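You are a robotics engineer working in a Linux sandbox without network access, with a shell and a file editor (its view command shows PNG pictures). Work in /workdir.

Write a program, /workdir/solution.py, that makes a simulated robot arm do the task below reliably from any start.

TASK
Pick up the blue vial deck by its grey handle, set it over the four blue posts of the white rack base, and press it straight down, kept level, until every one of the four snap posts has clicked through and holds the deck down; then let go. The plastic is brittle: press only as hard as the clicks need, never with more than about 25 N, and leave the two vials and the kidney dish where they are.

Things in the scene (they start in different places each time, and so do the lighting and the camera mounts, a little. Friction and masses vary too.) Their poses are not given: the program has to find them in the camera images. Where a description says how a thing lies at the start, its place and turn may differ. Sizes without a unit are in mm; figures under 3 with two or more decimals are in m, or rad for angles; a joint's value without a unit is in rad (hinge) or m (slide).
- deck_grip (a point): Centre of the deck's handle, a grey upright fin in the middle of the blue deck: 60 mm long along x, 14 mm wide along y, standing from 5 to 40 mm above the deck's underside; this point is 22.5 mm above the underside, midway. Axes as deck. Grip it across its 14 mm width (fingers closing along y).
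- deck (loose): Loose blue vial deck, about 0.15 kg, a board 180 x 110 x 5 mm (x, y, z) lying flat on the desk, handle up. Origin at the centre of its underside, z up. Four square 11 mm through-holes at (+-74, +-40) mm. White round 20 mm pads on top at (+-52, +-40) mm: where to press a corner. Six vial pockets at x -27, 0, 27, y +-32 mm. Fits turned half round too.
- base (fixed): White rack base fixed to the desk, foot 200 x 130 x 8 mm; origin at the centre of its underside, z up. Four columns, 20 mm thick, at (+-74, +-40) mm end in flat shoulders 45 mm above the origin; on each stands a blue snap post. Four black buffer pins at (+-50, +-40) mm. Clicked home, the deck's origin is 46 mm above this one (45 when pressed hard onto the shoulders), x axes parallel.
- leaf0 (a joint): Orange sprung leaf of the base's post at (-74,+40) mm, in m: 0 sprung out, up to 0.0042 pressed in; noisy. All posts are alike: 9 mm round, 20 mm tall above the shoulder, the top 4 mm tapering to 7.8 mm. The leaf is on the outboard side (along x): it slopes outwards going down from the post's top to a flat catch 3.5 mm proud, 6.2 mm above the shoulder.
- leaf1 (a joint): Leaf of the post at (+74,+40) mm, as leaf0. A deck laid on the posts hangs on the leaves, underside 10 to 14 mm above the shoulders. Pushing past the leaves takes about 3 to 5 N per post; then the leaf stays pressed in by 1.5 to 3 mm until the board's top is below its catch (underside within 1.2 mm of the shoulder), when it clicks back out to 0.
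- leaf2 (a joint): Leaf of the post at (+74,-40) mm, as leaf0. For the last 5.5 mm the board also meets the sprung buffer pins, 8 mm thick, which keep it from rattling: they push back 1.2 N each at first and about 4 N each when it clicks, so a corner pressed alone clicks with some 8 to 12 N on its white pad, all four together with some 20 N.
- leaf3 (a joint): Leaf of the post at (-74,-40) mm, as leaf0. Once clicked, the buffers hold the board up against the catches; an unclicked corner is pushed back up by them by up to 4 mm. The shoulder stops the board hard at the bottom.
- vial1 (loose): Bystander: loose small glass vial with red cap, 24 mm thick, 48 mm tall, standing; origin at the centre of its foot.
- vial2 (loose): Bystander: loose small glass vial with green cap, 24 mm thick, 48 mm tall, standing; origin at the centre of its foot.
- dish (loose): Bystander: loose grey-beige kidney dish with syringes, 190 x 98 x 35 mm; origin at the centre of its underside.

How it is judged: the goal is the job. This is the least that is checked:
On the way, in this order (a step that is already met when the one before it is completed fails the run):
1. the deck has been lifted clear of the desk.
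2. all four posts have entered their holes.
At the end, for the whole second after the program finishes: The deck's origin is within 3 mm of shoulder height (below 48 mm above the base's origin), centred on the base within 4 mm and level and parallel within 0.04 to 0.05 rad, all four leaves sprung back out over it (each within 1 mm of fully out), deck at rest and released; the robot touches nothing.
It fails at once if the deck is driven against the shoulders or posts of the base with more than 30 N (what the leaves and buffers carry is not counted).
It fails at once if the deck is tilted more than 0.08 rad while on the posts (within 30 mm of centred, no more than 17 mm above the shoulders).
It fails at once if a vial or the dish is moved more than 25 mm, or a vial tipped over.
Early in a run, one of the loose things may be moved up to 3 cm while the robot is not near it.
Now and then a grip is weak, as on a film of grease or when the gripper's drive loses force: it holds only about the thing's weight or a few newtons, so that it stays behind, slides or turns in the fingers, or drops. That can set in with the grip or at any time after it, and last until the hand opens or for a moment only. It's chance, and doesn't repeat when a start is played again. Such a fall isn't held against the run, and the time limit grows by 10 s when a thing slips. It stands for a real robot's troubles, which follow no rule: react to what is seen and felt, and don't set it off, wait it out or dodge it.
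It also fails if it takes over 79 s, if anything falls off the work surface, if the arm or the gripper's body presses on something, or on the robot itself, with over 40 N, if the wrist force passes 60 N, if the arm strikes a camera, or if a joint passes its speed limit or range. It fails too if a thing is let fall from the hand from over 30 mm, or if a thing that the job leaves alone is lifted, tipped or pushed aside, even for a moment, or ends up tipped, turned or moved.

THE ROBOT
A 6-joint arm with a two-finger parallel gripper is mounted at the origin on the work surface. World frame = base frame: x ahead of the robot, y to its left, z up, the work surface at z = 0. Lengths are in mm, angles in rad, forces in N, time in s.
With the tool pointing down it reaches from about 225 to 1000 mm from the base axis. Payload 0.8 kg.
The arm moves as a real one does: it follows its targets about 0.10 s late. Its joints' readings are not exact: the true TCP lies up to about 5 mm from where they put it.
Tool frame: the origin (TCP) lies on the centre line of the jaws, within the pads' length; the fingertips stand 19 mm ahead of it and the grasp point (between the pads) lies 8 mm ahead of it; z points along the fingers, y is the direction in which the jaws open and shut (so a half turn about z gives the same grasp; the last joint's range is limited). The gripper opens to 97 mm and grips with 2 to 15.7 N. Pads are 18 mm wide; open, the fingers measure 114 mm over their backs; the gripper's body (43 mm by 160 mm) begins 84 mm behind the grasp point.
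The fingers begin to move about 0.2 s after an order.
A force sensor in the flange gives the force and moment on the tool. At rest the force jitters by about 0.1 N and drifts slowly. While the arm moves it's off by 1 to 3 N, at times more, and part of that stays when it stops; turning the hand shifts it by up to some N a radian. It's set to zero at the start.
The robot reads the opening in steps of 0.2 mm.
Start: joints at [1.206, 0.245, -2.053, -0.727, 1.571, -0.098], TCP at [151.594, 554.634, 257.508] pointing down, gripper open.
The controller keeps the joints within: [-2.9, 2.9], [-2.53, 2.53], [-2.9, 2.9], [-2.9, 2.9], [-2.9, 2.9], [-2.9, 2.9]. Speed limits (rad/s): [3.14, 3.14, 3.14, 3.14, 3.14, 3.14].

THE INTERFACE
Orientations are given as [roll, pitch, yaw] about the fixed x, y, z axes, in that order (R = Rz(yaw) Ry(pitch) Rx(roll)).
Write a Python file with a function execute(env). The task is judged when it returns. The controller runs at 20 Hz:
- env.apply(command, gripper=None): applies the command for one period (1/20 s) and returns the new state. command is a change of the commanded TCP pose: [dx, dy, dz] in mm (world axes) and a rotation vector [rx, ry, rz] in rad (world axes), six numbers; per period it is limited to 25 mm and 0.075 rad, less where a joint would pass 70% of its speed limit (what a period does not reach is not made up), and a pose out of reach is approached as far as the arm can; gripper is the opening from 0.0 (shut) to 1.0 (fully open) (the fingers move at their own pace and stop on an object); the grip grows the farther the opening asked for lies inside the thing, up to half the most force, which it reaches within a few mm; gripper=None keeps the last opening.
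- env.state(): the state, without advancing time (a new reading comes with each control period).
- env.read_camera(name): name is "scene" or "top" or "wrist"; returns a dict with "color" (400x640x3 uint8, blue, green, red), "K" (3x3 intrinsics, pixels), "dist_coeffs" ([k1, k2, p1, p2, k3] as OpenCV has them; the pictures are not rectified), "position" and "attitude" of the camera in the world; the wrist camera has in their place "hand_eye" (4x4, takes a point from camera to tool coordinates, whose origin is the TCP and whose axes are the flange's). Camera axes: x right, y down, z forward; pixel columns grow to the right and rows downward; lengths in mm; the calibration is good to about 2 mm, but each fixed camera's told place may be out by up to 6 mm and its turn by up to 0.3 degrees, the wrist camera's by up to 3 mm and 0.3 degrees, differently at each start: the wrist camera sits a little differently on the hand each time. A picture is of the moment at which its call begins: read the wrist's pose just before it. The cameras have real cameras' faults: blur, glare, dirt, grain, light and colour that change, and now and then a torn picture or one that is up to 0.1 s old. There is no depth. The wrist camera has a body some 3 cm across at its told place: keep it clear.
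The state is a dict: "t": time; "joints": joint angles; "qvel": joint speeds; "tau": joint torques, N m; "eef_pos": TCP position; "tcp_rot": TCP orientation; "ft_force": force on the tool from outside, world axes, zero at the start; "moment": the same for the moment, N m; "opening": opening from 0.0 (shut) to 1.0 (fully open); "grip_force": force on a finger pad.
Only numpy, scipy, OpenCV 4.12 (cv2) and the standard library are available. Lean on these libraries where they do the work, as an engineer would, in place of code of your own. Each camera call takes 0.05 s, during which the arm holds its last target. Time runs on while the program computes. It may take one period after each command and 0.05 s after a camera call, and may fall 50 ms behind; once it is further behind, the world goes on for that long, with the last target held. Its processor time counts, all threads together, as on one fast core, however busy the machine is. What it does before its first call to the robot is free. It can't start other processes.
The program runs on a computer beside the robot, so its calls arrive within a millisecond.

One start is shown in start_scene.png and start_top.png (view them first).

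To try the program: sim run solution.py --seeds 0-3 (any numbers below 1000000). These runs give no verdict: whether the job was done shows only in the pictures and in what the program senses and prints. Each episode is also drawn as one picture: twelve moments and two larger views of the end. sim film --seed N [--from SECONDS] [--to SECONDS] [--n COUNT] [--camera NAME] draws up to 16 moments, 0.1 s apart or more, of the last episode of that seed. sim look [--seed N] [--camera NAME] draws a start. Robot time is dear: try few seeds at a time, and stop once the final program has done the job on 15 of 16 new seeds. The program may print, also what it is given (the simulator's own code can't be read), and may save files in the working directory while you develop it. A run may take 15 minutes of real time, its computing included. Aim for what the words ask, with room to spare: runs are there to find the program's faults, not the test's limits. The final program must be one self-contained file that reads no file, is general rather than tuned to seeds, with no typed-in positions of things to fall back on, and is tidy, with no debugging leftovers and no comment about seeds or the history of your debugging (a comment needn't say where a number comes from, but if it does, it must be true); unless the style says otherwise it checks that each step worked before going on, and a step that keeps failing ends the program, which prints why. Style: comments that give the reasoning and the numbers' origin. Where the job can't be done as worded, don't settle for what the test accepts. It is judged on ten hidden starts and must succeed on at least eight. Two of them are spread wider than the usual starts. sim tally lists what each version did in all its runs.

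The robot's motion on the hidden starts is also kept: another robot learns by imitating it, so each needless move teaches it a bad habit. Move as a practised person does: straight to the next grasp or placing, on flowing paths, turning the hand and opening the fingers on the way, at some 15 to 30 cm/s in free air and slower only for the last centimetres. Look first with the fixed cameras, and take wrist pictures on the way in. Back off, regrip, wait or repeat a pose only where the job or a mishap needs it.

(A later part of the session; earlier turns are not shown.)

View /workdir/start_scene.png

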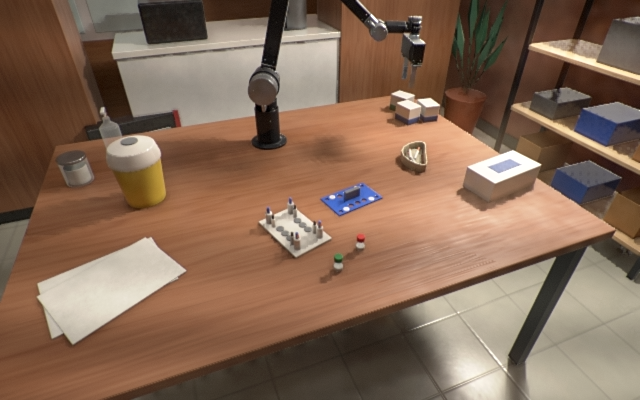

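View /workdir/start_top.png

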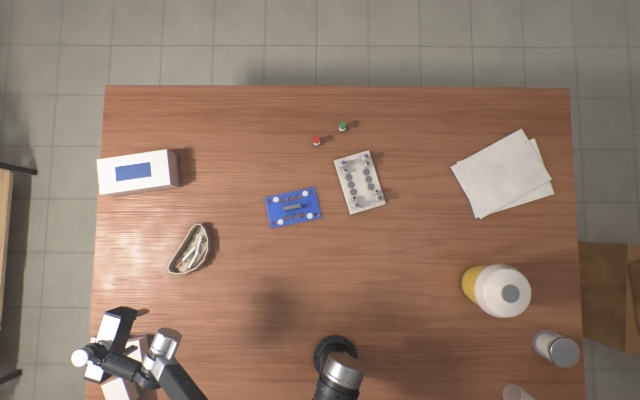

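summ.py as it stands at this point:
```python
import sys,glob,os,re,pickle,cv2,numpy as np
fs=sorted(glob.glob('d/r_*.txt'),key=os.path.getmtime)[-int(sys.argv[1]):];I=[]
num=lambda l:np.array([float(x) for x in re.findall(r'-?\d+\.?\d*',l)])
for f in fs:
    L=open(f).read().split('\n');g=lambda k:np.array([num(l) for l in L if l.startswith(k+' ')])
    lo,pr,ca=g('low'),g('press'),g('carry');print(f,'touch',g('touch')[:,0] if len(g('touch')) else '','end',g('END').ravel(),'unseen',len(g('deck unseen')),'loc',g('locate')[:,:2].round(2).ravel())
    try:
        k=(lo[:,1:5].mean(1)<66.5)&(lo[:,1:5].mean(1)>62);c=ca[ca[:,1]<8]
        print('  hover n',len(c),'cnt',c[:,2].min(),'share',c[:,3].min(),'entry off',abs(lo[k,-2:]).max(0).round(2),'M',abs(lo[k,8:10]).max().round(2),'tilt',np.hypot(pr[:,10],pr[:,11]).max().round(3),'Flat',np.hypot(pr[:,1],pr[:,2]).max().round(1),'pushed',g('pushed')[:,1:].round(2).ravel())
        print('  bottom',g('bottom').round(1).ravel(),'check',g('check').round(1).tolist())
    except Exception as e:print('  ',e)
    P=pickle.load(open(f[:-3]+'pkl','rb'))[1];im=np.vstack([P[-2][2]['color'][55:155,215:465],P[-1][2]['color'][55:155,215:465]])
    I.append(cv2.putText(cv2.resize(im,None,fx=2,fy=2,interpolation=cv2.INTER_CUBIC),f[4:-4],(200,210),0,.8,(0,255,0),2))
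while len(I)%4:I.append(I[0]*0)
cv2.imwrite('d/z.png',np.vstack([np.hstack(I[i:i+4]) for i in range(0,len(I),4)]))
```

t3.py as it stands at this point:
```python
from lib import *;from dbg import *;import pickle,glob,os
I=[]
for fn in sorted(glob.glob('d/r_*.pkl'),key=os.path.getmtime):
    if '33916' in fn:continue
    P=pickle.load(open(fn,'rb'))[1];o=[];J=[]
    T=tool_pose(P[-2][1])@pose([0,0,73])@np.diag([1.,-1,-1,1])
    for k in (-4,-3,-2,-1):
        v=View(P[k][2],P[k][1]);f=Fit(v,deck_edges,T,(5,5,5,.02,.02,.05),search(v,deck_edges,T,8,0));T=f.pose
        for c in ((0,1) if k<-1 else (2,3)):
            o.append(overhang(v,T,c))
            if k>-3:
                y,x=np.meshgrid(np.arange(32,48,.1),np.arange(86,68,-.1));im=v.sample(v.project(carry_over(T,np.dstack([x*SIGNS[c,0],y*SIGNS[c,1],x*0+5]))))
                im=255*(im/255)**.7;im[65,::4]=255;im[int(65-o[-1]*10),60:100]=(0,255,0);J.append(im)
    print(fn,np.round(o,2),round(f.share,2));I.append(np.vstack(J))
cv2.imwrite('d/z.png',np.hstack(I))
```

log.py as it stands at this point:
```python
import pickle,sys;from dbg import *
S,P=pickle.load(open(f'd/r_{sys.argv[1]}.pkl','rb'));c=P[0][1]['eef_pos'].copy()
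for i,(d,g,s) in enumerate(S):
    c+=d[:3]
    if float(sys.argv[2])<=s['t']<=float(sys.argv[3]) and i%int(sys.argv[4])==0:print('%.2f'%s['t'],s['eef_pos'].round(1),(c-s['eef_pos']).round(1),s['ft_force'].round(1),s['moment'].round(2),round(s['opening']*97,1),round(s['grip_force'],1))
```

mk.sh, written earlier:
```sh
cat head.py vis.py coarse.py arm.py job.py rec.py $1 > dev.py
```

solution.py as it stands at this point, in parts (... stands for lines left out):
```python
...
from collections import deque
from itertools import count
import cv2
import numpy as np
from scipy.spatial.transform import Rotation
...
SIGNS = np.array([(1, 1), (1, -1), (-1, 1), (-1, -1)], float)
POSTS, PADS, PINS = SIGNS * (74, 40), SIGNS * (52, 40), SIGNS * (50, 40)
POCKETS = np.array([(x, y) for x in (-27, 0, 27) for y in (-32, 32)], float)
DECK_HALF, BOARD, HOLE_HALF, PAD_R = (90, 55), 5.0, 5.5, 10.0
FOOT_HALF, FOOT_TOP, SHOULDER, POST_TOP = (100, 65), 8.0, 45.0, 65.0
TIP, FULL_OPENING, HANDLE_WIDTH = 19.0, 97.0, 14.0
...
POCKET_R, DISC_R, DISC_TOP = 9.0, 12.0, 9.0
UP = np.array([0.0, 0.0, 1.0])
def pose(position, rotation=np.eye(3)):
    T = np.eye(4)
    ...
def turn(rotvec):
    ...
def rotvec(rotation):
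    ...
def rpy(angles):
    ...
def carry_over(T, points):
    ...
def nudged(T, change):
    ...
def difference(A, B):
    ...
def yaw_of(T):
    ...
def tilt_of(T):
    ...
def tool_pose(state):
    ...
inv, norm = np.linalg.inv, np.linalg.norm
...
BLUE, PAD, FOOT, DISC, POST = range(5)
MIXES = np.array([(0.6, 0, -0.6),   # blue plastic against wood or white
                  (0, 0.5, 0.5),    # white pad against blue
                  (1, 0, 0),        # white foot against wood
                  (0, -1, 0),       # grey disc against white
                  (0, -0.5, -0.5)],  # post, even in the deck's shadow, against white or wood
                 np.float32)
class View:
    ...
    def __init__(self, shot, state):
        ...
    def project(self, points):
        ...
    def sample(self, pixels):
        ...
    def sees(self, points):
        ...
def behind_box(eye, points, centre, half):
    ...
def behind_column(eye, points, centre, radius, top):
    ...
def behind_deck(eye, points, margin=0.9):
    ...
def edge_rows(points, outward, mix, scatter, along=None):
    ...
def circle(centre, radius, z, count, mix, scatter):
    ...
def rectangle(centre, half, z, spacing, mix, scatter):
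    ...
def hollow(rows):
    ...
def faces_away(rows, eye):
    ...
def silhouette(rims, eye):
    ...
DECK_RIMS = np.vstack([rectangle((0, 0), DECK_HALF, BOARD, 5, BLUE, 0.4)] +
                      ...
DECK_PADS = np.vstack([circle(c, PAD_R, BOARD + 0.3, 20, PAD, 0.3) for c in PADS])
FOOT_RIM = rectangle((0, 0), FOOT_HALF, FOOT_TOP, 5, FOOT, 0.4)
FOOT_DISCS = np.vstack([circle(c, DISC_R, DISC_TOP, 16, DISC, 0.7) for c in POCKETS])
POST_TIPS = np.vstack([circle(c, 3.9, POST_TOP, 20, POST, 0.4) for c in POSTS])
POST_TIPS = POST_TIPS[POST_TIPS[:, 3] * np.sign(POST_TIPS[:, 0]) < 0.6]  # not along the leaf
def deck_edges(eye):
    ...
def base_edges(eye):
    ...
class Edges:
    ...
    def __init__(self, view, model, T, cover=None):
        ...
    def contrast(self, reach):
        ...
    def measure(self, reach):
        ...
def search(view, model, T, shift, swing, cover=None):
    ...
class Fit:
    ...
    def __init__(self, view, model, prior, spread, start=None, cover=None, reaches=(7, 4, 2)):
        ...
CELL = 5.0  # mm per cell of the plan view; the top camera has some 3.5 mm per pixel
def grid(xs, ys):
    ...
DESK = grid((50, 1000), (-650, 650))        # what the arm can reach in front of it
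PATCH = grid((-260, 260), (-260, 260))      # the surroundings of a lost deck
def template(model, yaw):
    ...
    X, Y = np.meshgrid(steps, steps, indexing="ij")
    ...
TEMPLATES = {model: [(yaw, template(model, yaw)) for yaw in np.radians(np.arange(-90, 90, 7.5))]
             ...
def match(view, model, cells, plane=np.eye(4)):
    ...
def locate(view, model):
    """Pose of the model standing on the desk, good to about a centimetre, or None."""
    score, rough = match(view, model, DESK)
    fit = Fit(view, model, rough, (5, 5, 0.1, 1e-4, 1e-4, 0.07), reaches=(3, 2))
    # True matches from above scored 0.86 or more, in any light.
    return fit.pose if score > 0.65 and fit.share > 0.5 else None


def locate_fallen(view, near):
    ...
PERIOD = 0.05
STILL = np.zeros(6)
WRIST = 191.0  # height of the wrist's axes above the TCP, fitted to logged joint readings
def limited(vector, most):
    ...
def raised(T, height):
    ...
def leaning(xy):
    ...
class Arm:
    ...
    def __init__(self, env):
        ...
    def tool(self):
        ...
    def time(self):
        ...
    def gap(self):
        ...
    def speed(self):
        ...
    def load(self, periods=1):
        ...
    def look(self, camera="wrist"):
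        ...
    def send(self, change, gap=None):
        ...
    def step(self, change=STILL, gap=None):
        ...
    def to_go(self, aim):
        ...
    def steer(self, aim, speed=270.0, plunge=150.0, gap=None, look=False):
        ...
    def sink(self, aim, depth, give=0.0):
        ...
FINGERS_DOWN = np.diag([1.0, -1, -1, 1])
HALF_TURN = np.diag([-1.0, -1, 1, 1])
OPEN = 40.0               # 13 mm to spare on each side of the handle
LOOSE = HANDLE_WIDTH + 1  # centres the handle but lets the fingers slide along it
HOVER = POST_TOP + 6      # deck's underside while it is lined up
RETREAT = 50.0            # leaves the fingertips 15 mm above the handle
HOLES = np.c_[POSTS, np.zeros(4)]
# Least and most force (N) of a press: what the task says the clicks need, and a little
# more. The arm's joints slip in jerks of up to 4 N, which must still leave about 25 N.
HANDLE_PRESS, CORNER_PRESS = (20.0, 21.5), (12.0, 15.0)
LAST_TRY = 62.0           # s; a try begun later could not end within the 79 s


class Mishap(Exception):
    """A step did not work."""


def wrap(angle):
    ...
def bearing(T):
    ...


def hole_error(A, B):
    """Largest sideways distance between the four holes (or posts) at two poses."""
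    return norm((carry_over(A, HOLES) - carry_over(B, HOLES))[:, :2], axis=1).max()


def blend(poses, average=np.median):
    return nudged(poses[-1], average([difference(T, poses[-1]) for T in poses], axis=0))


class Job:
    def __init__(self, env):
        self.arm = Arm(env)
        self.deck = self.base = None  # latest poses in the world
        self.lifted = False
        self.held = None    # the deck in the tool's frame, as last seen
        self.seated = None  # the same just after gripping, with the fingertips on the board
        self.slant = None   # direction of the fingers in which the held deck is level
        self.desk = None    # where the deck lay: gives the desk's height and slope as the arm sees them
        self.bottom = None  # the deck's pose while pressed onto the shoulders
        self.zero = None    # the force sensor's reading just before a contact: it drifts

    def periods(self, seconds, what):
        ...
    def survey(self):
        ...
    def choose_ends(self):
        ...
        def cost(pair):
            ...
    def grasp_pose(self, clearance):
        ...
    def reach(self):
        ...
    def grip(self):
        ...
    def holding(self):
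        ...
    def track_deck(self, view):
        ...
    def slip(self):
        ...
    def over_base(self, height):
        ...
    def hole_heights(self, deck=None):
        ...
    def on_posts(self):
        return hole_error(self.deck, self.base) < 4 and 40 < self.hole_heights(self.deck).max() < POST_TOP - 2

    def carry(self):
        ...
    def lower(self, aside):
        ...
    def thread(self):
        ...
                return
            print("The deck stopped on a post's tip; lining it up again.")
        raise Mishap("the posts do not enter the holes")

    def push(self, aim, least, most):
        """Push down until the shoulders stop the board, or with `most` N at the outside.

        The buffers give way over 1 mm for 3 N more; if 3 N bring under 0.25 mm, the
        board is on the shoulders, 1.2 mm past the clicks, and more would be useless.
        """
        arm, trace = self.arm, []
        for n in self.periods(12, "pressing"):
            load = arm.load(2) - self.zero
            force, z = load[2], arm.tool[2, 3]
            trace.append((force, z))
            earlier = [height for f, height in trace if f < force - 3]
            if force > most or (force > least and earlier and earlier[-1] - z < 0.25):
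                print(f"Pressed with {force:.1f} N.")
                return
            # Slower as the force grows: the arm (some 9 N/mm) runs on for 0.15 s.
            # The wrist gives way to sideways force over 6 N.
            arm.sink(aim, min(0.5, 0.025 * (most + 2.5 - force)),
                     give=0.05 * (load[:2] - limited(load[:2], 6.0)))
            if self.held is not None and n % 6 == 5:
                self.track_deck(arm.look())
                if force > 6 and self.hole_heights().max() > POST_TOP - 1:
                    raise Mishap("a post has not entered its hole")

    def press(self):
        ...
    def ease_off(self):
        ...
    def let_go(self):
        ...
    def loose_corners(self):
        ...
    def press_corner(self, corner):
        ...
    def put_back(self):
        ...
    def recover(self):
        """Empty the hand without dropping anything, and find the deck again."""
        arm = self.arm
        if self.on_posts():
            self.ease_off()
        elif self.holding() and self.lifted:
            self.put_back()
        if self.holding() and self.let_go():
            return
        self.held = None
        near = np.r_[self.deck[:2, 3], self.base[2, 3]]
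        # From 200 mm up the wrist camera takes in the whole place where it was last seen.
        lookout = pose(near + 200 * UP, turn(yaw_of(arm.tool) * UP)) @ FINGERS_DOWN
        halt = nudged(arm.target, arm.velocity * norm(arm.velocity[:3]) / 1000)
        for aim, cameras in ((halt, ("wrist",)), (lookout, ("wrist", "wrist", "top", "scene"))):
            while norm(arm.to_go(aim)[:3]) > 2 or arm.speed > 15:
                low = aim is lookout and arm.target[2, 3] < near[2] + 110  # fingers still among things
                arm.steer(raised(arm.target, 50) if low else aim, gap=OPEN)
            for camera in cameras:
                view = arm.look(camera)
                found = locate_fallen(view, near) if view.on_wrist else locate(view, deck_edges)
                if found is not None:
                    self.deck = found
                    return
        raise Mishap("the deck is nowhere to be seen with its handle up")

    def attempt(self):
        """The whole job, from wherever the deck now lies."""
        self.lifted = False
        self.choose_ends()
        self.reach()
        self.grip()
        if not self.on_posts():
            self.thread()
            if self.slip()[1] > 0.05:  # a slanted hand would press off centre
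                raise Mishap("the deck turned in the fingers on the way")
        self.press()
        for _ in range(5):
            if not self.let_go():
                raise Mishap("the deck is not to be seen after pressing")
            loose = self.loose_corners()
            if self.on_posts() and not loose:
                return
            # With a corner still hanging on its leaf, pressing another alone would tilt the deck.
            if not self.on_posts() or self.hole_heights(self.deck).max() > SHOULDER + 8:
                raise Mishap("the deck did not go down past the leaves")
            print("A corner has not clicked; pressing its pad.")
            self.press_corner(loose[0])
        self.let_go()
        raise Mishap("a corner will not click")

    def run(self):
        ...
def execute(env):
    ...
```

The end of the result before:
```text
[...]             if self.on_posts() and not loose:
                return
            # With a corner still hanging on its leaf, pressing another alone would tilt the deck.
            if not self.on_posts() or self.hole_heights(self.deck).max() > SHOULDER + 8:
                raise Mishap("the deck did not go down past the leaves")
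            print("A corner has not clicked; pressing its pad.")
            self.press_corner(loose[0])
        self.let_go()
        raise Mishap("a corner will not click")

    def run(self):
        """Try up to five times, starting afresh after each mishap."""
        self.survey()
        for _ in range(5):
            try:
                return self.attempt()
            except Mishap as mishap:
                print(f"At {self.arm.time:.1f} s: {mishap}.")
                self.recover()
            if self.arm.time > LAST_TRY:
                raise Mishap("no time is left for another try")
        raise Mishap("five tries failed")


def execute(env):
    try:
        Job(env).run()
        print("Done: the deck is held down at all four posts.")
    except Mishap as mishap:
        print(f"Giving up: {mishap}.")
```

```bash
cd /workdir; python3 - <<'E'
s=open('job.py').read()
def rep(a,b):
    global s
    assert s.count(a)==1,a
    s=s.replace(a,b)
rep("""        return hole_error(self.deck, self.base) < 4 and 40 < self.hole_heights(self.deck).max() < POST_TOP - 2
""",'''        """Roughly centred and wholly below the tips: then the posts must be in the holes."""
        highest = self.hole_heights(self.deck).max()
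        return hole_error(self.deck, self.base) < 7 and SHOULDER - 5 < highest < POST_TOP - 2
''')
rep("could not end","might not end")
rep("""def blend(poses, average=np.median):
    return nudged(poses[-1], average(""",'''def blend(poses):
    """The median of a few nearby poses."""
    return nudged(poses[-1], np.median(''')
rep("""            while norm(arm.to_go(aim)[:3]) > 2 or arm.speed > 15:
""","""            for _ in self.periods(6, "moving to look for the deck"):
                if norm(arm.to_go(aim)[:3]) < 2 and arm.speed < 15:
                    break
""")
rep("        self.lifted = False\n        self.held","        self.lifted = False  # whether this try has got as far as lifting the deck\n        self.held")
open('job.py','w').write(s)
E
sed -i 's/scored 0.86 or more, in any light/scored 0.86 or more in trial pictures/' build.py; python3 build.py; sim run solution.py --seeds 100-107 | grep -v -e drawn -e printed
```

```text
seed 100: ran (15.32 s, 0.28 s of it while the program computed)
  peaks (forces smoothed over 0.04 s; joint_speed as a share of its limit): {'wrist_N': 20.76, 'joint_speed': 0.26}
    Pressed with 21.7 N.
    Corners above the shoulders, mm: [1.9 2.2 1.7 2. ]
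    Done: the deck is held down at all four posts.
seed 101: ran (23.72 s, 0.57 s of it while the program computed)
  peaks (forces smoothed over 0.04 s; joint_speed as a share of its limit): {'wrist_N': 26.56, 'joint_speed': 0.22}
    At 6.6 s: the deck slipped out of the fingers.
    At 10.4 s: the deck slipped out of the fingers.
    Pressed with 21.8 N.
    Corners above the shoulders, mm: [2.6 2.6 0.7 0.7]
    Done: the deck is held down at all four posts.
seed 102: ran (14.83 s, 0.23 s of it while the program computed)
  peaks (forces smoothed over 0.04 s; joint_speed as a share of its limit): {'wrist_N': 20.18, 'joint_speed': 0.19}
    Pressed with 20.3 N.
    Corners above the shoulders, mm: [1.5 2.  0.4 0.9]
    Done: the deck is held down at all four posts.
seed 103: ran (16.05 s, 0.05 s of it while the program computed)
  peaks (forces smoothed over 0.04 s; joint_speed as a share of its limit): {'wrist_N': 20.85, 'joint_speed': 0.51}
    Pressed with 20.2 N.
    Corners above the shoulders, mm: [1.9 2.2 1.2 1.4]
    Done: the deck is held down at all four posts.
seed 104: ran (15.02 s, 0.23 s of it while the program computed)
  peaks (forces smoothed over 0.04 s; joint_speed as a share of its limit): {'wrist_N': 21.15, 'joint_speed': 0.29}
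    Pressed with 20.1 N.
    Corners above the shoulders, mm: [1.9 2.5 0.2 0.8]
    Done: the deck is held down at all four posts.
seed 105: ran (14.87 s, 0.17 s of it while the program computed)
  peaks (forces smoothed over 0.04 s; joint_speed as a share of its limit): {'wrist_N': 19.8, 'joint_speed': 0.18}
    Pressed with 20.2 N.
    Corners above the shoulders, mm: [2.3 2.8 1.6 2.1]
    Done: the deck is held down at all four posts.
seed 106: ran (16.92 s, 0.12 s of it while the program computed)
  peaks (forces smoothed over 0.04 s; joint_speed as a share of its limit): {'wrist_N': 20.52, 'joint_speed': 0.45}
    Pressed with 21.6 N.
    Corners above the shoulders, mm: [2.3 2.5 1.  1.2]
    Done: the deck is held down at all four posts.
seed 107: ran (14.3 s, 0.15 s of it while the program computed)
  peaks (forces smoothed over 0.04 s; joint_speed as a share of its limit): {'wrist_N': 21.01, 'joint_speed': 0.24}
    Pressed with 20.2 N.
    Corners above the shoulders, mm: [1.5 2.2 1.3 1.9]
    Done: the deck is held down at all four posts.
8 run
```

```bash
cd /workdir; cp $(ls -t pics/film_*_101.png|head -1) d/e101.png; cat > ends.py <<'E'
import cv2,glob,os,sys,numpy as np
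I=[]
for s in range(int(sys.argv[1]),int(sys.argv[2])+1):
    f=[x for x in sorted(glob.glob(f'pics/film_*_{s}.png'),key=os.path.getmtime)][0]
    I.append(cv2.putText(cv2.resize(cv2.imread(f)[735:835,180:470],None,fx=3,fy=3,interpolation=cv2.INTER_CUBIC),str(s),(400,200),0,1,(0,255,0),2))
cv2.imwrite('d/z.png',np.vstack([np.hstack(I[i:i+2]) for i in range(0,len(I),2)]))
E
python3 ends.py 100 107; cp $(sim film --seed 101 --from 5.5 --to 16 --n 16 | grep -o '/workdir.*png') d/m.png; sim tally | tail -2
```

View /workdir/d/z.png

View /workdir/d/m.png

```text
version 15, dev.py: 3 runs, on seeds 15-17; peak wrist force 24 N, highest fall 0 mm, largest shift of a thing to be left alone 0 mm
version 16, solution.py as it stands: 8 runs, on seeds 100-107; peak wrist force 27 N, highest fall 58 mm, largest shift of a thing to be left alone 0 mm
```

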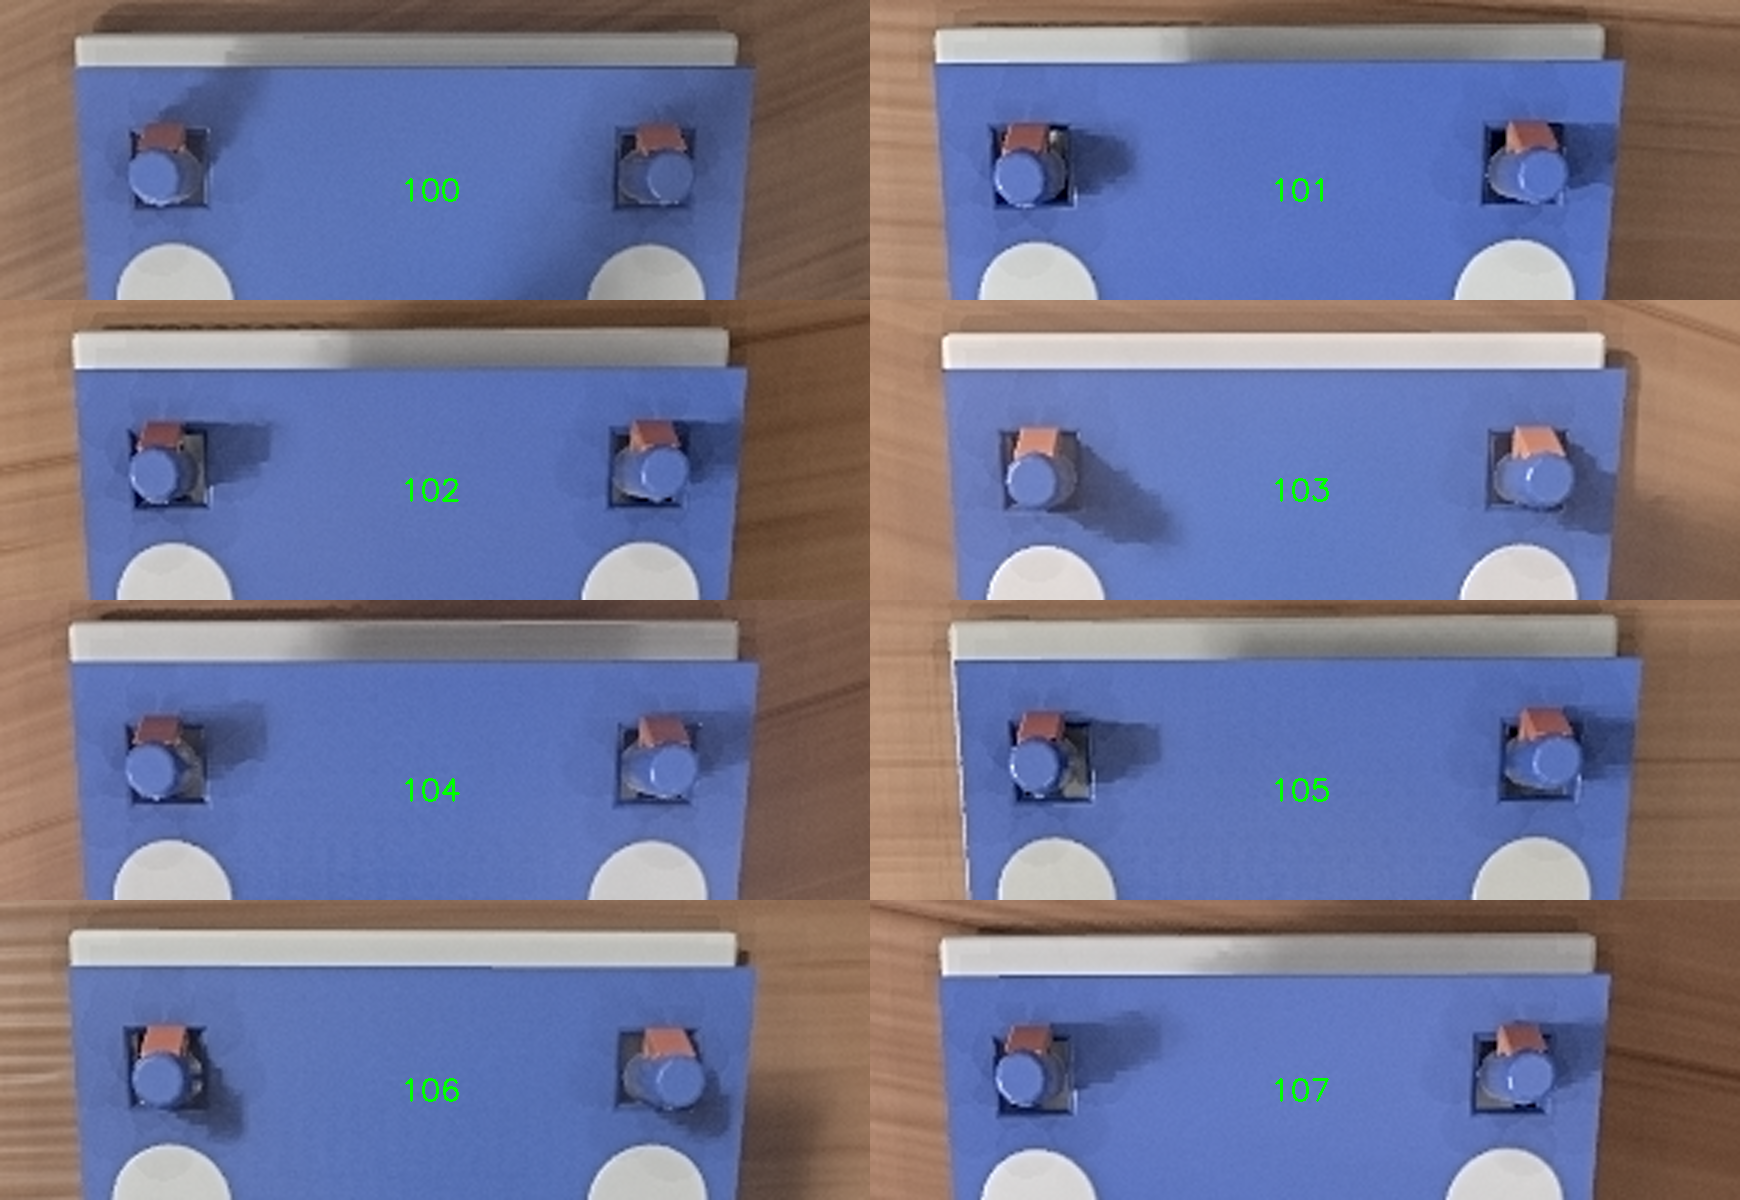

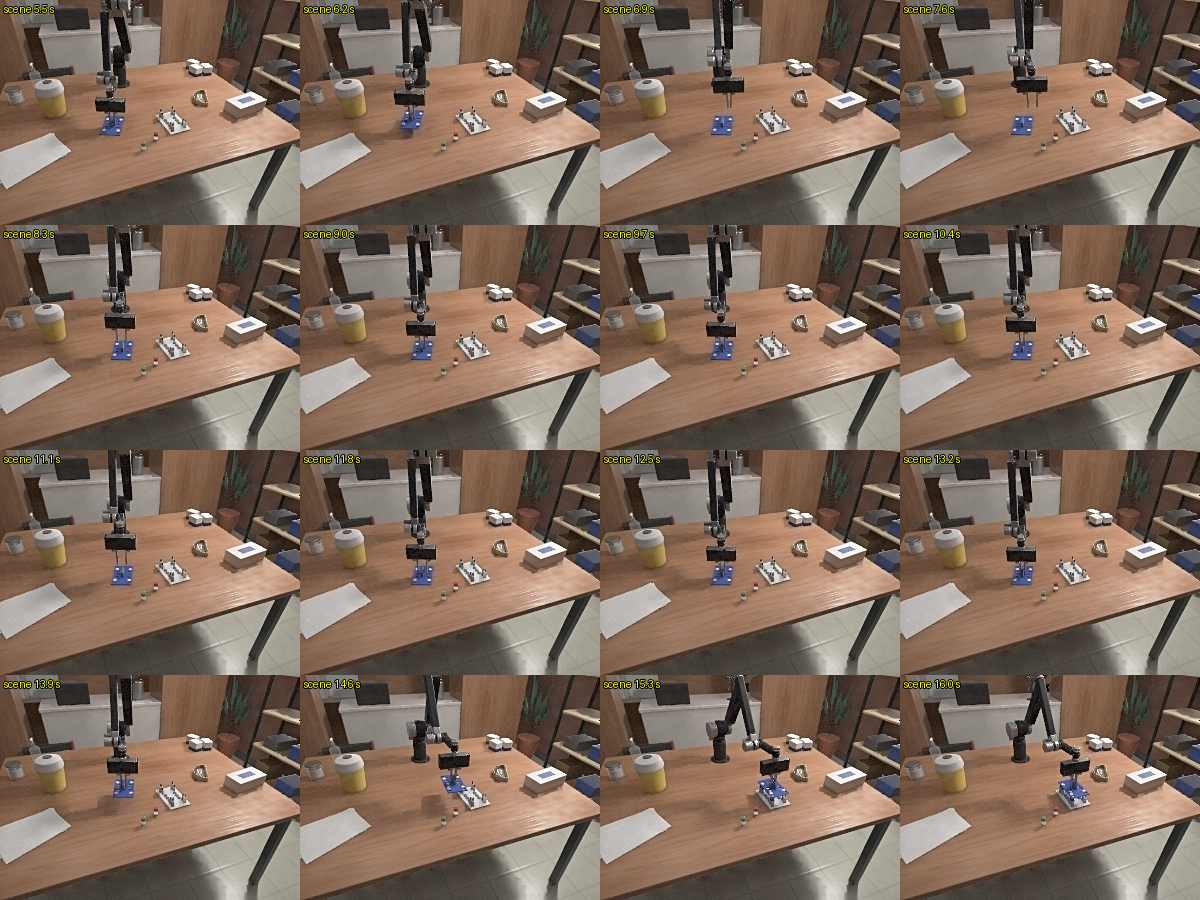

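```bash
cd /workdir; sh mk.sh; sim run dev.py --seeds 101 | grep -v drawn; python3 summ.py 1; python3 t3.py 2>/dev/null | tail -1; f=$(ls -t d/r_*.txt|head -1); grep ^press $f; t=$(grep pushed $f|cut -d' ' -f2); python3 log.py $(basename $f .txt|cut -c3-) $(python3 -c "print($t-.4,$t+1.2)") 1
```

```text
seed 101: ran (17.49 s, 0.14 s of it while the program computed)
  peaks (forces smoothed over 0.04 s; joint_speed as a share of its limit): {'wrist_N': 23.56, 'joint_speed': 0.22}
  printed:
    Pressed with 22.7 N.
    Corners above the shoulders, mm: [1.6 1.7 0.5 0.6]
    Done: the deck is held down at all four posts.
    /workdir/d/r_31398.pkl
1 run
d/r_31398.txt touch [5.342] end [14.942] unseen 0 loc [0.94 0.99 0.9  0.99]
  hover n 3 cnt 45.0 share 0.912 entry off [0.35 0.25] M 0.02 tilt 0.028 Flat 8.9 pushed [22.68  0.19]
  bottom [45.4 45.3 44.9 44.7 24.3] check [[46.6, 46.7, 45.5, 45.6, 1.2, 1.4, 0.6, 0.8]]
d/r_31398.pkl [2.64 2.8  2.65 2.82 2.66 2.78 2.45 2.04] 0.84
press 9.992 [-1.393 -0.322  9.507 -0.086  0.345  0.022] [ 0.626  0.042 56.305  0.006  0.007  0.002] 22.314
press 10.342 [ 0.295  0.077 10.992 -0.003  0.045  0.019] [ 0.486  0.043 55.305  0.006  0.007  0.002] 22.261
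press 10.692 [ 1.186  0.371 11.837  0.032 -0.164  0.02 ] [ 0.19   0.017 53.969  0.005  0.007  0.002] 22.254
press 11.042 [ 2.715  0.016  9.588 -0.016 -0.233  0.008] [-0.542 -0.022 50.773  0.005  0.028  0.002] 22.278
press 11.392 [-2.012 -0.636 11.795 -0.082  0.288 -0.021] [-0.553 -0.016 47.98   0.004  0.016  0.001] 22.246
press 11.742 [-8.77  -1.41  18.1   -0.268  1.518  0.042] [-0.964  0.042 45.903  0.005  0.005  0.002] 22.191
press 12.092 [-5.128 -0.857 18.062 -0.254  0.853 -0.009] [ 0.135  0.126 45.471  0.005 -0.     0.001] 22.193
press 12.442 [-5.043 -0.548 19.797 -0.263  0.832  0.013] [ 0.244  0.137 45.231  0.004 -0.003  0.001] 22.179
press 12.792 [-5.323 -0.486 20.345 -0.264  0.851  0.024] [ 0.245  0.13  45.198  0.004 -0.003  0.001] 22.178
press 13.142 [-5.44  -0.635 20.836 -0.273  0.883  0.025] [ 0.244  0.141 45.172  0.003 -0.003  0.001] 22.196
12.84 [600.3 172.1  72.6] [-2.5 -1.3 -5.1] [ 0.6 -1.4 19. ] [-0.26  0.94  0.06] 14.0 15.0
12.89 [600.3 172.1  72.6] [-2.5 -1.4 -5.2] [ 0.5 -1.4 19.2] [-0.25  0.94  0.06] 14.0 15.0
12.94 [600.3 172.1  72.6] [-2.6 -1.4 -5.3] [ 0.7 -1.4 18.9] [-0.26  0.94  0.06] 14.0 15.0
12.99 [600.3 172.1  72.6] [-2.6 -1.4 -5.4] [ 0.7 -1.2 19. ] [-0.26  0.94  0.06] 14.0 15.0
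13.04 [600.3 172.1  72.6] [-2.7 -1.4 -5.5] [ 0.8 -1.6 19.1] [-0.25  0.94  0.07] 14.0 15.0
13.09 [600.3 172.1  72.6] [-2.7 -1.5 -5.6] [ 0.2 -1.5 19.7] [-0.27  1.    0.07] 14.0 15.1
13.19 [600.4 172.1  72.5] [-2.8 -1.5 -5.5] [-0.3 -1.  22.8] [-0.31  1.2   0.09] 14.0 16.4
13.39 [600.4 172.1  72.5] [-2.5 -1.3 -4.6] [-0.4 -1.  23. ] [-0.26  1.21  0.08] 14.0 16.4
13.44 [600.4 172.2  72.5] [-2.3 -1.1 -3.7] [-0.2 -0.7 22.9] [-0.27  1.21  0.08] 14.0 16.3
13.49 [600.3 172.2  72.5] [-2.1 -0.9 -2.8] [ 0.5 -2.  22.1] [-0.45  1.03  0.07] 14.0 16.0
13.54 [600.3 172.2  72.5] [-1.9 -0.8 -1.9] [ 0.8 -1.9 21.9] [-0.49  1.    0.06] 14.0 16.0
13.59 [600.3 172.2  72.5] [-1.7 -0.6 -1. ] [ 1.2 -2.1 21.8] [-0.49  0.93  0.07] 14.0 16.0
13.64 [600.3 172.2  72.5] [-1.4 -0.4 -0.1] [ 2.  -1.8 22.2] [-0.47  0.77  0.08] 14.0 16.0
13.69 [600.3 172.2  72.5] [-1.1 -0.3  0.8] [ 2.6 -2.  22.3] [-0.46  0.64  0.08] 14.0 16.0
13.74 [600.3 172.5  72.5] [-0.8 -0.4  1.7] [ 4.7 -0.4 19.7] [0.04 0.3  0.02] 15.0 9.6
13.79 [600.2 172.6  72.7] [-0.8 -0.5  2.4] [ 7.2 -0.1 15.1] [ 0.14 -0.17  0.03] 15.2 7.6
13.84 [600.2 172.7  73.1] [-0.7 -0.5  2.9] [ 8.6 -0.4 14.2] [ 0.15 -0.42  0.06] 15.3 7.0
13.89 [600.1 172.7  73.6] [-0.5 -0.6  3.3] [10.4  0.7 10.4] [ 0.25 -0.83  0.06] 15.3 5.3
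13.94 [599.7 172.6  73.8] [-0.1 -0.5  4. ] [11.1  1.   6.2] [ 0.24 -0.91  0.1 ] 15.5 3.6
13.99 [599.3 172.5  73.9] [ 0.5 -0.3  4.8] [11.5 -0.1  4.3] [ 0.17 -0.76  0.11] 15.5 2.4
14.04 [598.8 172.4  73.9] [ 1.  -0.2  6.6] [ 9.6 -0.5  2.5] [ 0.1  -0.55  0.1 ] 15.5 1.6
14.09 [597.7 172.2  74.1] [ 2.   0.  10.2] [ 6.5 -1.2 -0.6] [0.01 0.09 0.07] 15.5 0.1
14.14 [596.8 172.1  75.8] [ 2.8  0.2 14.2] [ 6.3 -1.9 -1.3] [0.01 0.11 0.05] 15.5 0.0
14.19 [596.5 172.1  79.9] [ 3.1  0.2 16. ] [ 6.6 -0.  -1.1] [0.01 0.11 0.06] 15.5 0.0
14.24 [596.2 172.1  85.9] [ 3.3  0.2 16. ] [ 5.  -0.6 -0.8] [0.02 0.12 0.05] 18.8 0.0
14.29 [595.9 172.   92.8] [ 3.6  0.2 14.9] [ 5.5 -0.9 -0.7] [0.02 0.11 0.06] 24.8 0.0
14.34 [595.9 172.1  99.8] [ 3.6  0.1 12.9] [ 6.2 -1.5 -0.2] [0.02 0.13 0.04] 31.7 0.0
14.39 [596.6 172.2 106.7] [ 2.9 -0.  10.1] [ 7.6 -1.8  0.1] [0.01 0.1  0.05] 37.0 0.0
```

```bash
cd /workdir; python3 - <<'E'
s=open('job.py').read()
def rep(a,b):
    global s
    assert s.count(a)==1,a
    s=s.replace(a,b)
rep("""            if force > most or (force > least and earlier and earlier[-1] - z < 0.25):
""","""            stiff = earlier and earlier[-1] - z < 0.25
            stopped = n >= 6 and trace[-7][1] - z < 0.08
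            if force > most or (force > least and (stiff or stopped)):
""")
rep("""if 3 N bring under 0.25 mm, the
        board is on the shoulders, 1.2 mm past the clicks, and more would be useless.""","""if 3 N bring under 0.25 mm, or
        the hand stands for 0.3 s, the board is taken to be on the shoulders, 1.2 mm past
        the clicks. Below `least` N, either could be just a sticking joint.""")
open('job.py','w').write(s)
E
python3 build.py; sim run solution.py --seeds 200-207 | grep -v -e drawn -e printed; python3 ends.py 200 207
```

View /workdir/d/z.png

```text
seed 200: ran (15.02 s, 0.07 s of it while the program computed)
  peaks (forces smoothed over 0.04 s; joint_speed as a share of its limit): {'wrist_N': 21.72, 'joint_speed': 0.26}
    Pressed with 21.1 N.
    Corners above the shoulders, mm: [2.1 2.6 0.2 0.8]
    Done: the deck is held down at all four posts.
seed 201: ran (15.33 s, 0.23 s of it while the program computed)
  peaks (forces smoothed over 0.04 s; joint_speed as a share of its limit): {'wrist_N': 25.23, 'joint_speed': 0.18}
    Pressed with 21.8 N.
    Corners above the shoulders, mm: [2.2 2.5 1.1 1.4]
    Done: the deck is held down at all four posts.
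seed 202: ran (15.22 s, 0.12 s of it while the program computed)
  peaks (forces smoothed over 0.04 s; joint_speed as a share of its limit): {'wrist_N': 20.89, 'joint_speed': 0.21}
    Pressed with 22.0 N.
    Corners above the shoulders, mm: [0.8 2.2 0.9 2.3]
    Done: the deck is held down at all four posts.
seed 203: ran (15.16 s, 0.16 s of it while the program computed)
  peaks (forces smoothed over 0.04 s; joint_speed as a share of its limit): {'wrist_N': 20.94, 'joint_speed': 0.16}
    Pressed with 21.2 N.
    Corners above the shoulders, mm: [1.8 1.9 1.2 1.2]
    Done: the deck is held down at all four posts.
seed 204: stopped at 3.18 s: the force at the wrist passed 60 N (3.18 s, 0.28 s of it while the program computed)
  peaks (forces smoothed over 0.04 s; joint_speed as a share of its limit): {'wrist_N': 65.89, 'joint_speed': 0.26}
seed 205: ran (14.79 s, 0.24 s of it while the program computed)
  peaks (forces smoothed over 0.04 s; joint_speed as a share of its limit): {'wrist_N': 24.38, 'joint_speed': 0.28}
    Pressed with 20.1 N.
    Corners above the shoulders, mm: [2.1 2.3 0.4 0.7]
    Done: the deck is held down at all four posts.
seed 206: ran (19.57 s, 0.37 s of it while the program computed)
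  peaks (forces smoothed over 0.04 s; joint_speed as a share of its limit): {'wrist_N': 19.79, 'joint_speed': 0.29}
    At 5.2 s: the deck slipped out of the fingers.
    Pressed with 20.4 N.
    Corners above the shoulders, mm: [1.4 2.4 0.7 1.7]
    Done: the deck is held down at all four posts.
seed 207: ran (14.28 s, 0.13 s of it while the program computed)
  peaks (forces smoothed over 0.04 s; joint_speed as a share of its limit): {'wrist_N': 18.95, 'joint_speed': 0.22}
    Pressed with 20.0 N.
    Corners above the shoulders, mm: [2.2 2.5 1.7 2.1]
    Done: the deck is held down at all four posts.
8 run
```

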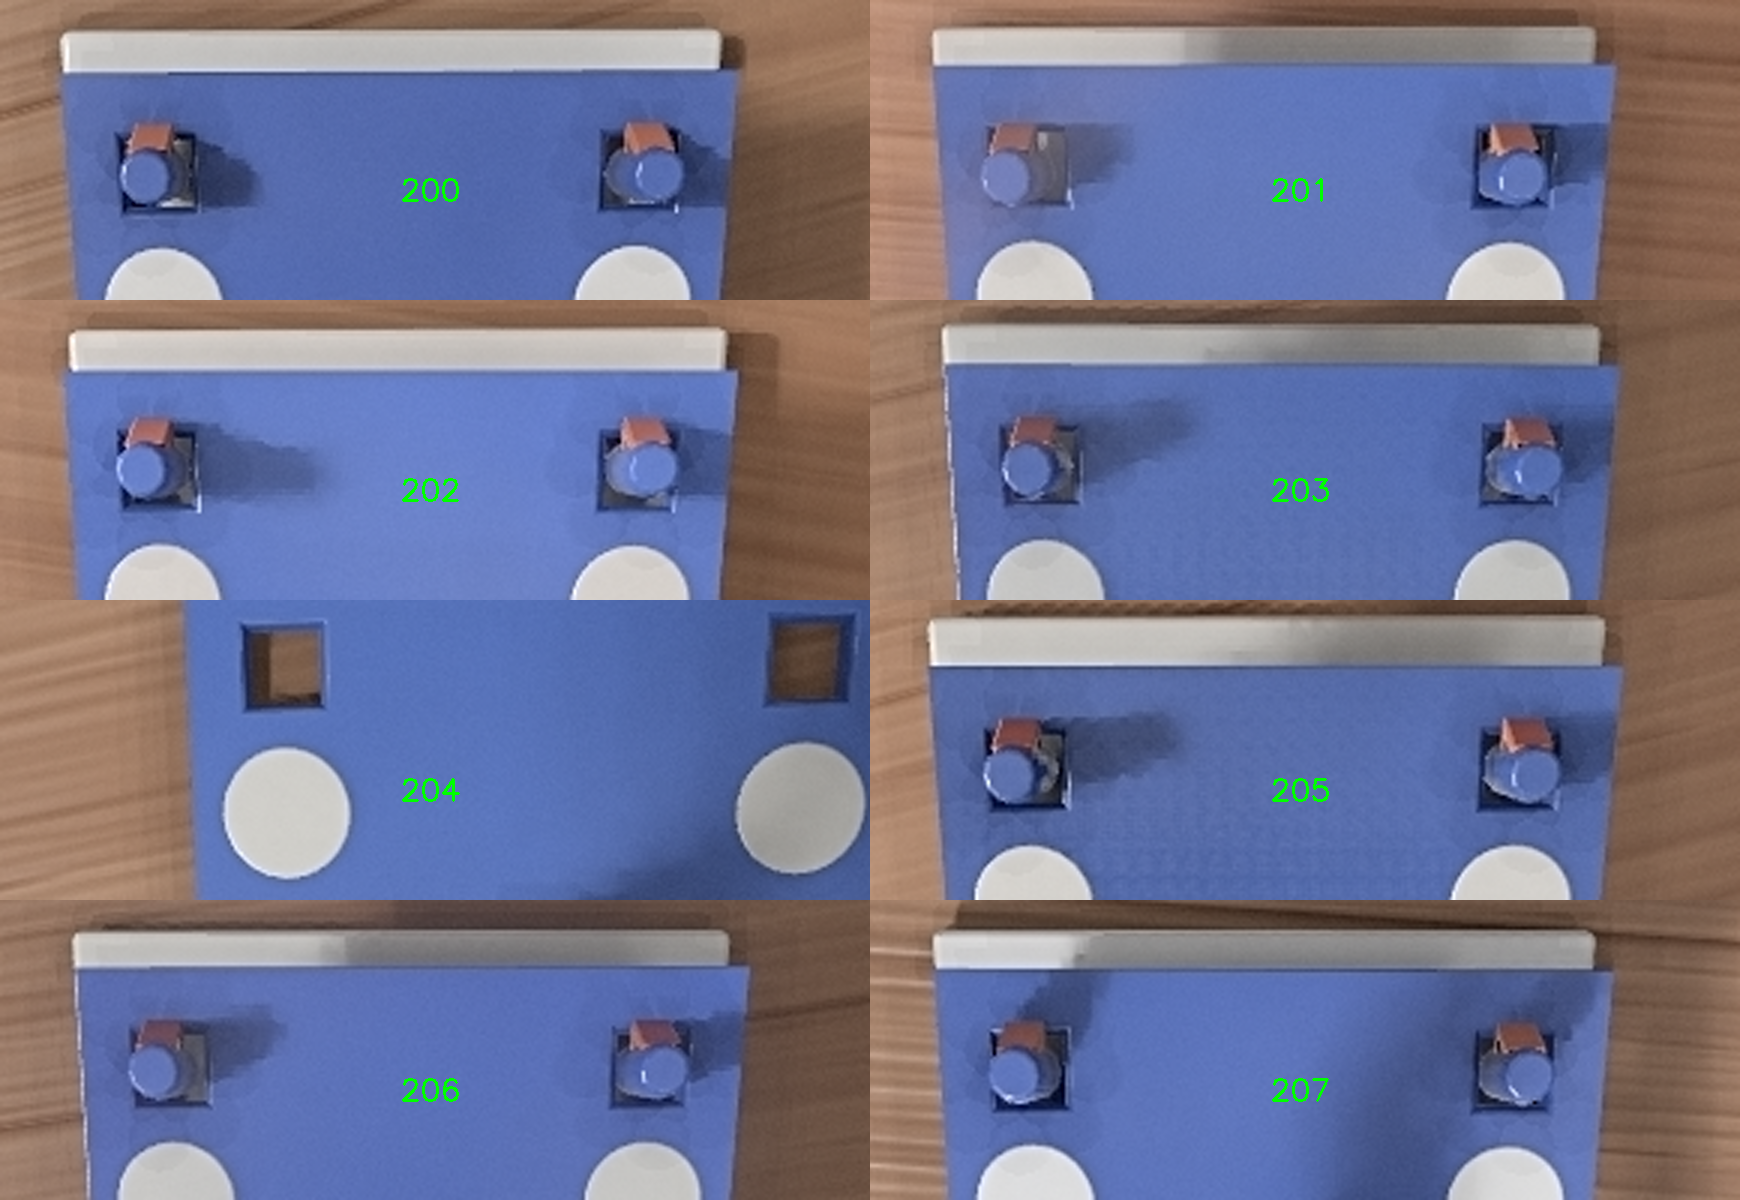

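```bash
cd /workdir; sh mk.sh; echo 'log=print' >> dev.py; sim run dev.py --seeds 204 | grep -v drawn; echo; for f in d/r_*.txt; do grep ^reach $f | sed 's/.*\[//; s/\].*//' | awk '{printf "%.1f ",$3}'; echo; done
```

```text
seed 204: ran (15.06 s, 0.21 s of it while the program computed)
  peaks (forces smoothed over 0.04 s; joint_speed as a share of its limit): {'wrist_N': 22.32, 'joint_speed': 0.21}
  printed:
    locate deck_edges 0.9299155473709106 0.9868421052631579 [507.318 150.07   -0.001] -0.18356642048166083
    locate base_edges 0.9216050505638123 0.9926739926739927 [ 559.782 -157.714    0.001] -0.2183075989618041
    reach 1.8 245 0.9459459459459459 [505.171 156.631   3.753] -0.182221138270012
    reach 2.15 255 0.9340659340659341 [509.378 147.419   1.295] -0.20901375737498354
    reach 2.4583 276 0.9452054794520548 [521.153 134.34    4.695] -0.182504879429082
    reach 2.7083 207 0.8961038961038961 [520.799 133.946   3.637] -0.17799605148816516
    reach 2.9583 170 0.8994708994708994 [520.443 133.659   3.163] -0.17574507735432549
    reach 3.2083 135 0.8282208588957055 [519.929 133.6     3.534] -0.1741368226451587
    touch 4.2583 19
    seated [-0.57  -1.451 24.719] 14.006534797017398 10.669617776427458
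    carry 5.8083 172.2 96 0.6274509803921569 [ 558.636 -154.259    2.544] [-0.002 -0.003] -0.21092457054999367 0.40064907910314074 0.011230287508405736 9.883135786803905
    carry 6.0083 117.6 105 0.7954545454545454 [ 558.088 -153.613    2.412] [-0.005 -0.004] -0.22950446633462984 0.4424793738964948 0.010896547465634352 9.881222258663911
    carry 6.2083 67.5 93 0.75 [ 557.962 -153.809    2.764] [-0.006 -0.001] -0.22866915075713504 0.46066806471106503 0.00890525927958273 9.880338522198144
    carry 6.4083 26.2 74 0.925 [ 557.477 -161.602    0.472] [-0.005 -0.002] -0.22257452993109658 0.4442996112284366 0.007545047488047522 9.887698161692242
    carry 6.6083 3.6 43 0.8958333333333334 [ 556.05  -154.395    2.242] [-0.003 -0.003] -0.21168314586674092 0.438256209957209 0.00642403730880642 9.882785062000039
    carry 6.8083 0.8 52 0.896551724137931 [ 555.925 -154.331    2.915] [-0.001 -0.003] -0.21109826414504204 0.4370008400689423 0.005472086694976842 9.880005539525882
    carry 7.0083 0.6 43 0.9148936170212766 [ 555.642 -153.978    2.723] [-0.001 -0.002] -0.2156464518776921 0.40928182773386323 0.006997330036626322 9.88168752304773
    carry 7.2083 0.2 40 0.8333333333333334 [ 555.508 -153.627    2.413] [-0.001 -0.002] -0.219027870041526 0.34734208417310514 0.006386053977641972 9.881083182917791
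    low 7.2583 [72.671 72.241 71.601 71.171] [-0.228  0.019  0.313 -0.005  0.005 -0.001] [ 2.044 -0.618]
    low 7.3083 [72.678 72.249 71.605 71.177] [-0.212 -0.07   0.202 -0.007  0.005 -0.005] [ 2.047 -0.621]
    low 7.3583 [72.342 71.903 71.377 70.939] [-0.165 -0.118  0.361 -0.017 -0.001 -0.006] [ 1.922 -0.598]
    low 7.4583 [69.997 69.749 69.839 69.59 ] [-0.025  0.084  0.442 -0.017 -0.009 -0.003] [ 0.303 -0.345]
    low 7.5083 [69.181 68.906 69.335 69.06 ] [ 0.176  0.179 -0.103 -0.009 -0.008  0.002] [-0.121 -0.283]
    low 7.5583 [68.605 68.318 68.904 68.617] [ 0.478  0.159 -0.29  -0.01  -0.023  0.005] [-0.286 -0.254]
    low 7.6083 [67.802 67.5   68.285 67.983] [ 0.388 -0.     0.138 -0.015 -0.027  0.004] [-0.507 -0.22 ]
    low 7.7083 [65.711 65.433 66.704 66.427] [ 0.028  0.018  0.598 -0.015 -0.012  0.001] [-0.978  0.138]
    low 7.7583 [65.248 64.945 66.172 65.869] [ 0.083  0.293  0.451 -0.009 -0.011  0.   ] [-0.827  0.197]
    low 7.8083 [65.013 64.703 65.759 65.449] [ 0.25   0.228  0.049 -0.005 -0.018  0.001] [-0.513  0.208]
    low 7.8583 [64.702 64.398 65.233 64.93 ] [ 0.656  0.36   0.054  0.001 -0.029  0.002] [-0.136  0.183]
    low 7.9583 [63.617 63.257 63.858 63.497] [ 0.853  0.393  0.137  0.006 -0.031  0.007] [0.301 0.112]
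    low 8.0083 [63.102 62.741 63.345 62.984] [ 0.734  0.102 -0.228  0.005 -0.028  0.008] [0.344 0.11 ]
    low 8.0583 [62.77  62.411 62.984 62.626] [ 0.541 -0.074 -0.351 -0.001 -0.024  0.005] [0.42  0.093]
    low 8.1083 [62.331 61.973 62.545 62.187] [ 0.298 -0.072 -0.026 -0.002 -0.019  0.007] [0.457 0.085]
    low 8.2083 [60.966 60.572 61.363 60.969] [ 0.332 -0.003 -0.034 -0.002 -0.027  0.009] [0.348 0.104]
    low 8.2583 [60.438 60.037 60.912 60.512] [ 0.56  -0.208  0.063 -0.009 -0.03   0.009] [0.269 0.117]
    low 8.3083 [60.075 59.674 60.561 60.16 ] [ 0.446 -0.185  0.371 -0.014 -0.022  0.007] [0.285 0.111]
    low 8.3583 [59.653 59.252 60.127 59.726] [ 0.456  0.057  0.441 -0.023 -0.053  0.012] [0.347 0.102]
    low 8.4583 [58.715 58.426 59.068 58.78 ] [ 0.816  0.249  0.502 -0.039 -0.129  0.02 ] [0.535 0.072]
    low 8.5083 [58.333 58.045 58.687 58.4  ] [ 1.082  0.024  1.409 -0.099 -0.253  0.048] [0.574 0.068]
    low 8.5583 [58.057 57.771 58.418 58.132] [ 1.208 -0.359  2.539 -0.144 -0.309  0.087] [0.595 0.054]
    press 8.9083 [ 0.114  0.234 10.675  0.025  0.017  0.057] [ 0.588 -0.045 56.291  0.003  0.003 -0.002] 24.356047154569524
    press 9.2583 [ 0.707  0.069 11.738 -0.018 -0.124  0.02 ] [ 0.497 -0.035 54.993  0.004  0.004 -0.002] 24.3246405881046
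    press 9.6083 [ 2.652 -0.117  8.979 -0.031 -0.194  0.002] [-0.004  0.029 52.476  0.003  0.028 -0.002] 24.21785368051438
    press 9.9583 [-0.014  0.49  11.436  0.101  0.333  0.011] [ 0.157 -0.008 50.71   0.002  0.031 -0.002] 24.23564552681075
    press 10.3083 [-7.842  2.858 14.221  0.414  1.407 -0.01 ] [-0.363  0.023 48.24   0.002  0.024 -0.005] 24.2698160699115
    press 10.6583 [-9.317  3.959 17.671  0.524  1.715 -0.012] [-0.354 -0.007 47.297  0.001  0.011 -0.004] 24.288375778466218
    pushed 10.9083 20.093010531374002 0.10712368971239528
    Pressed with 20.1 N.
    bottom [46.454 46.304 46.931 46.781] 18.08815302897443
    after 12.3083 0.8076923076923077 [47.712 47.548 45.955 45.791]
    after 12.4083 0.7912087912087912 [47.787 47.255 46.626 46.094]
    after 12.5083 0.8296703296703297 [47.738 47.793 46.178 46.232]
    Corners above the shoulders, mm: [2.7 2.6 1.3 1.1]
    check [47.748 47.617 46.264 46.133] [ 1.294  1.313 -0.667 -0.648]
    Done: the deck is held down at all four posts.
    END 12.5083
    /workdir/d/r_22940.pkl
1 run

6.6 6.1 5.8 4.9 4.8 5.1 
6.0 6.3 0.1 5.0 4.9 4.8 
3.6 3.7 -0.4 2.1 1.9 

4.1 4.7 4.4 3.1 2.9 -1.9 
5.6 6.3 1.2 -0.0 -0.0 
5.9 7.9 7.5 6.0 5.9 
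6.1 5.8 5.2 5.1 5.0 
6.5 2.6 4.8 3.7 3.8 3.7 3.8 3.8 
6.8 5.7 4.0 2.9 2.8 
7.3 6.5 5.1 4.8 5.2 
6.2 6.4 5.9 5.7 6.0 5.9 6.0 6.2 
2.7 7.6 7.2 5.4 4.9 4.8 4.8 4.7 4.9 
5.1 4.7 4.4 4.4 0.3 30.1 30.8 30.9 24.9 29.7 20.3 
6.1 4.6 4.6 4.4 5.0 5.3 63.5 63.4 63.5 
7.7 6.4 1.6 5.5 5.6 5.4 
2.2 2.3 2.4 2.4 2.4 
9.0 8.8 7.8 6.5 6.2 
7.8 7.3 6.5 1.8 6.3 6.7
```

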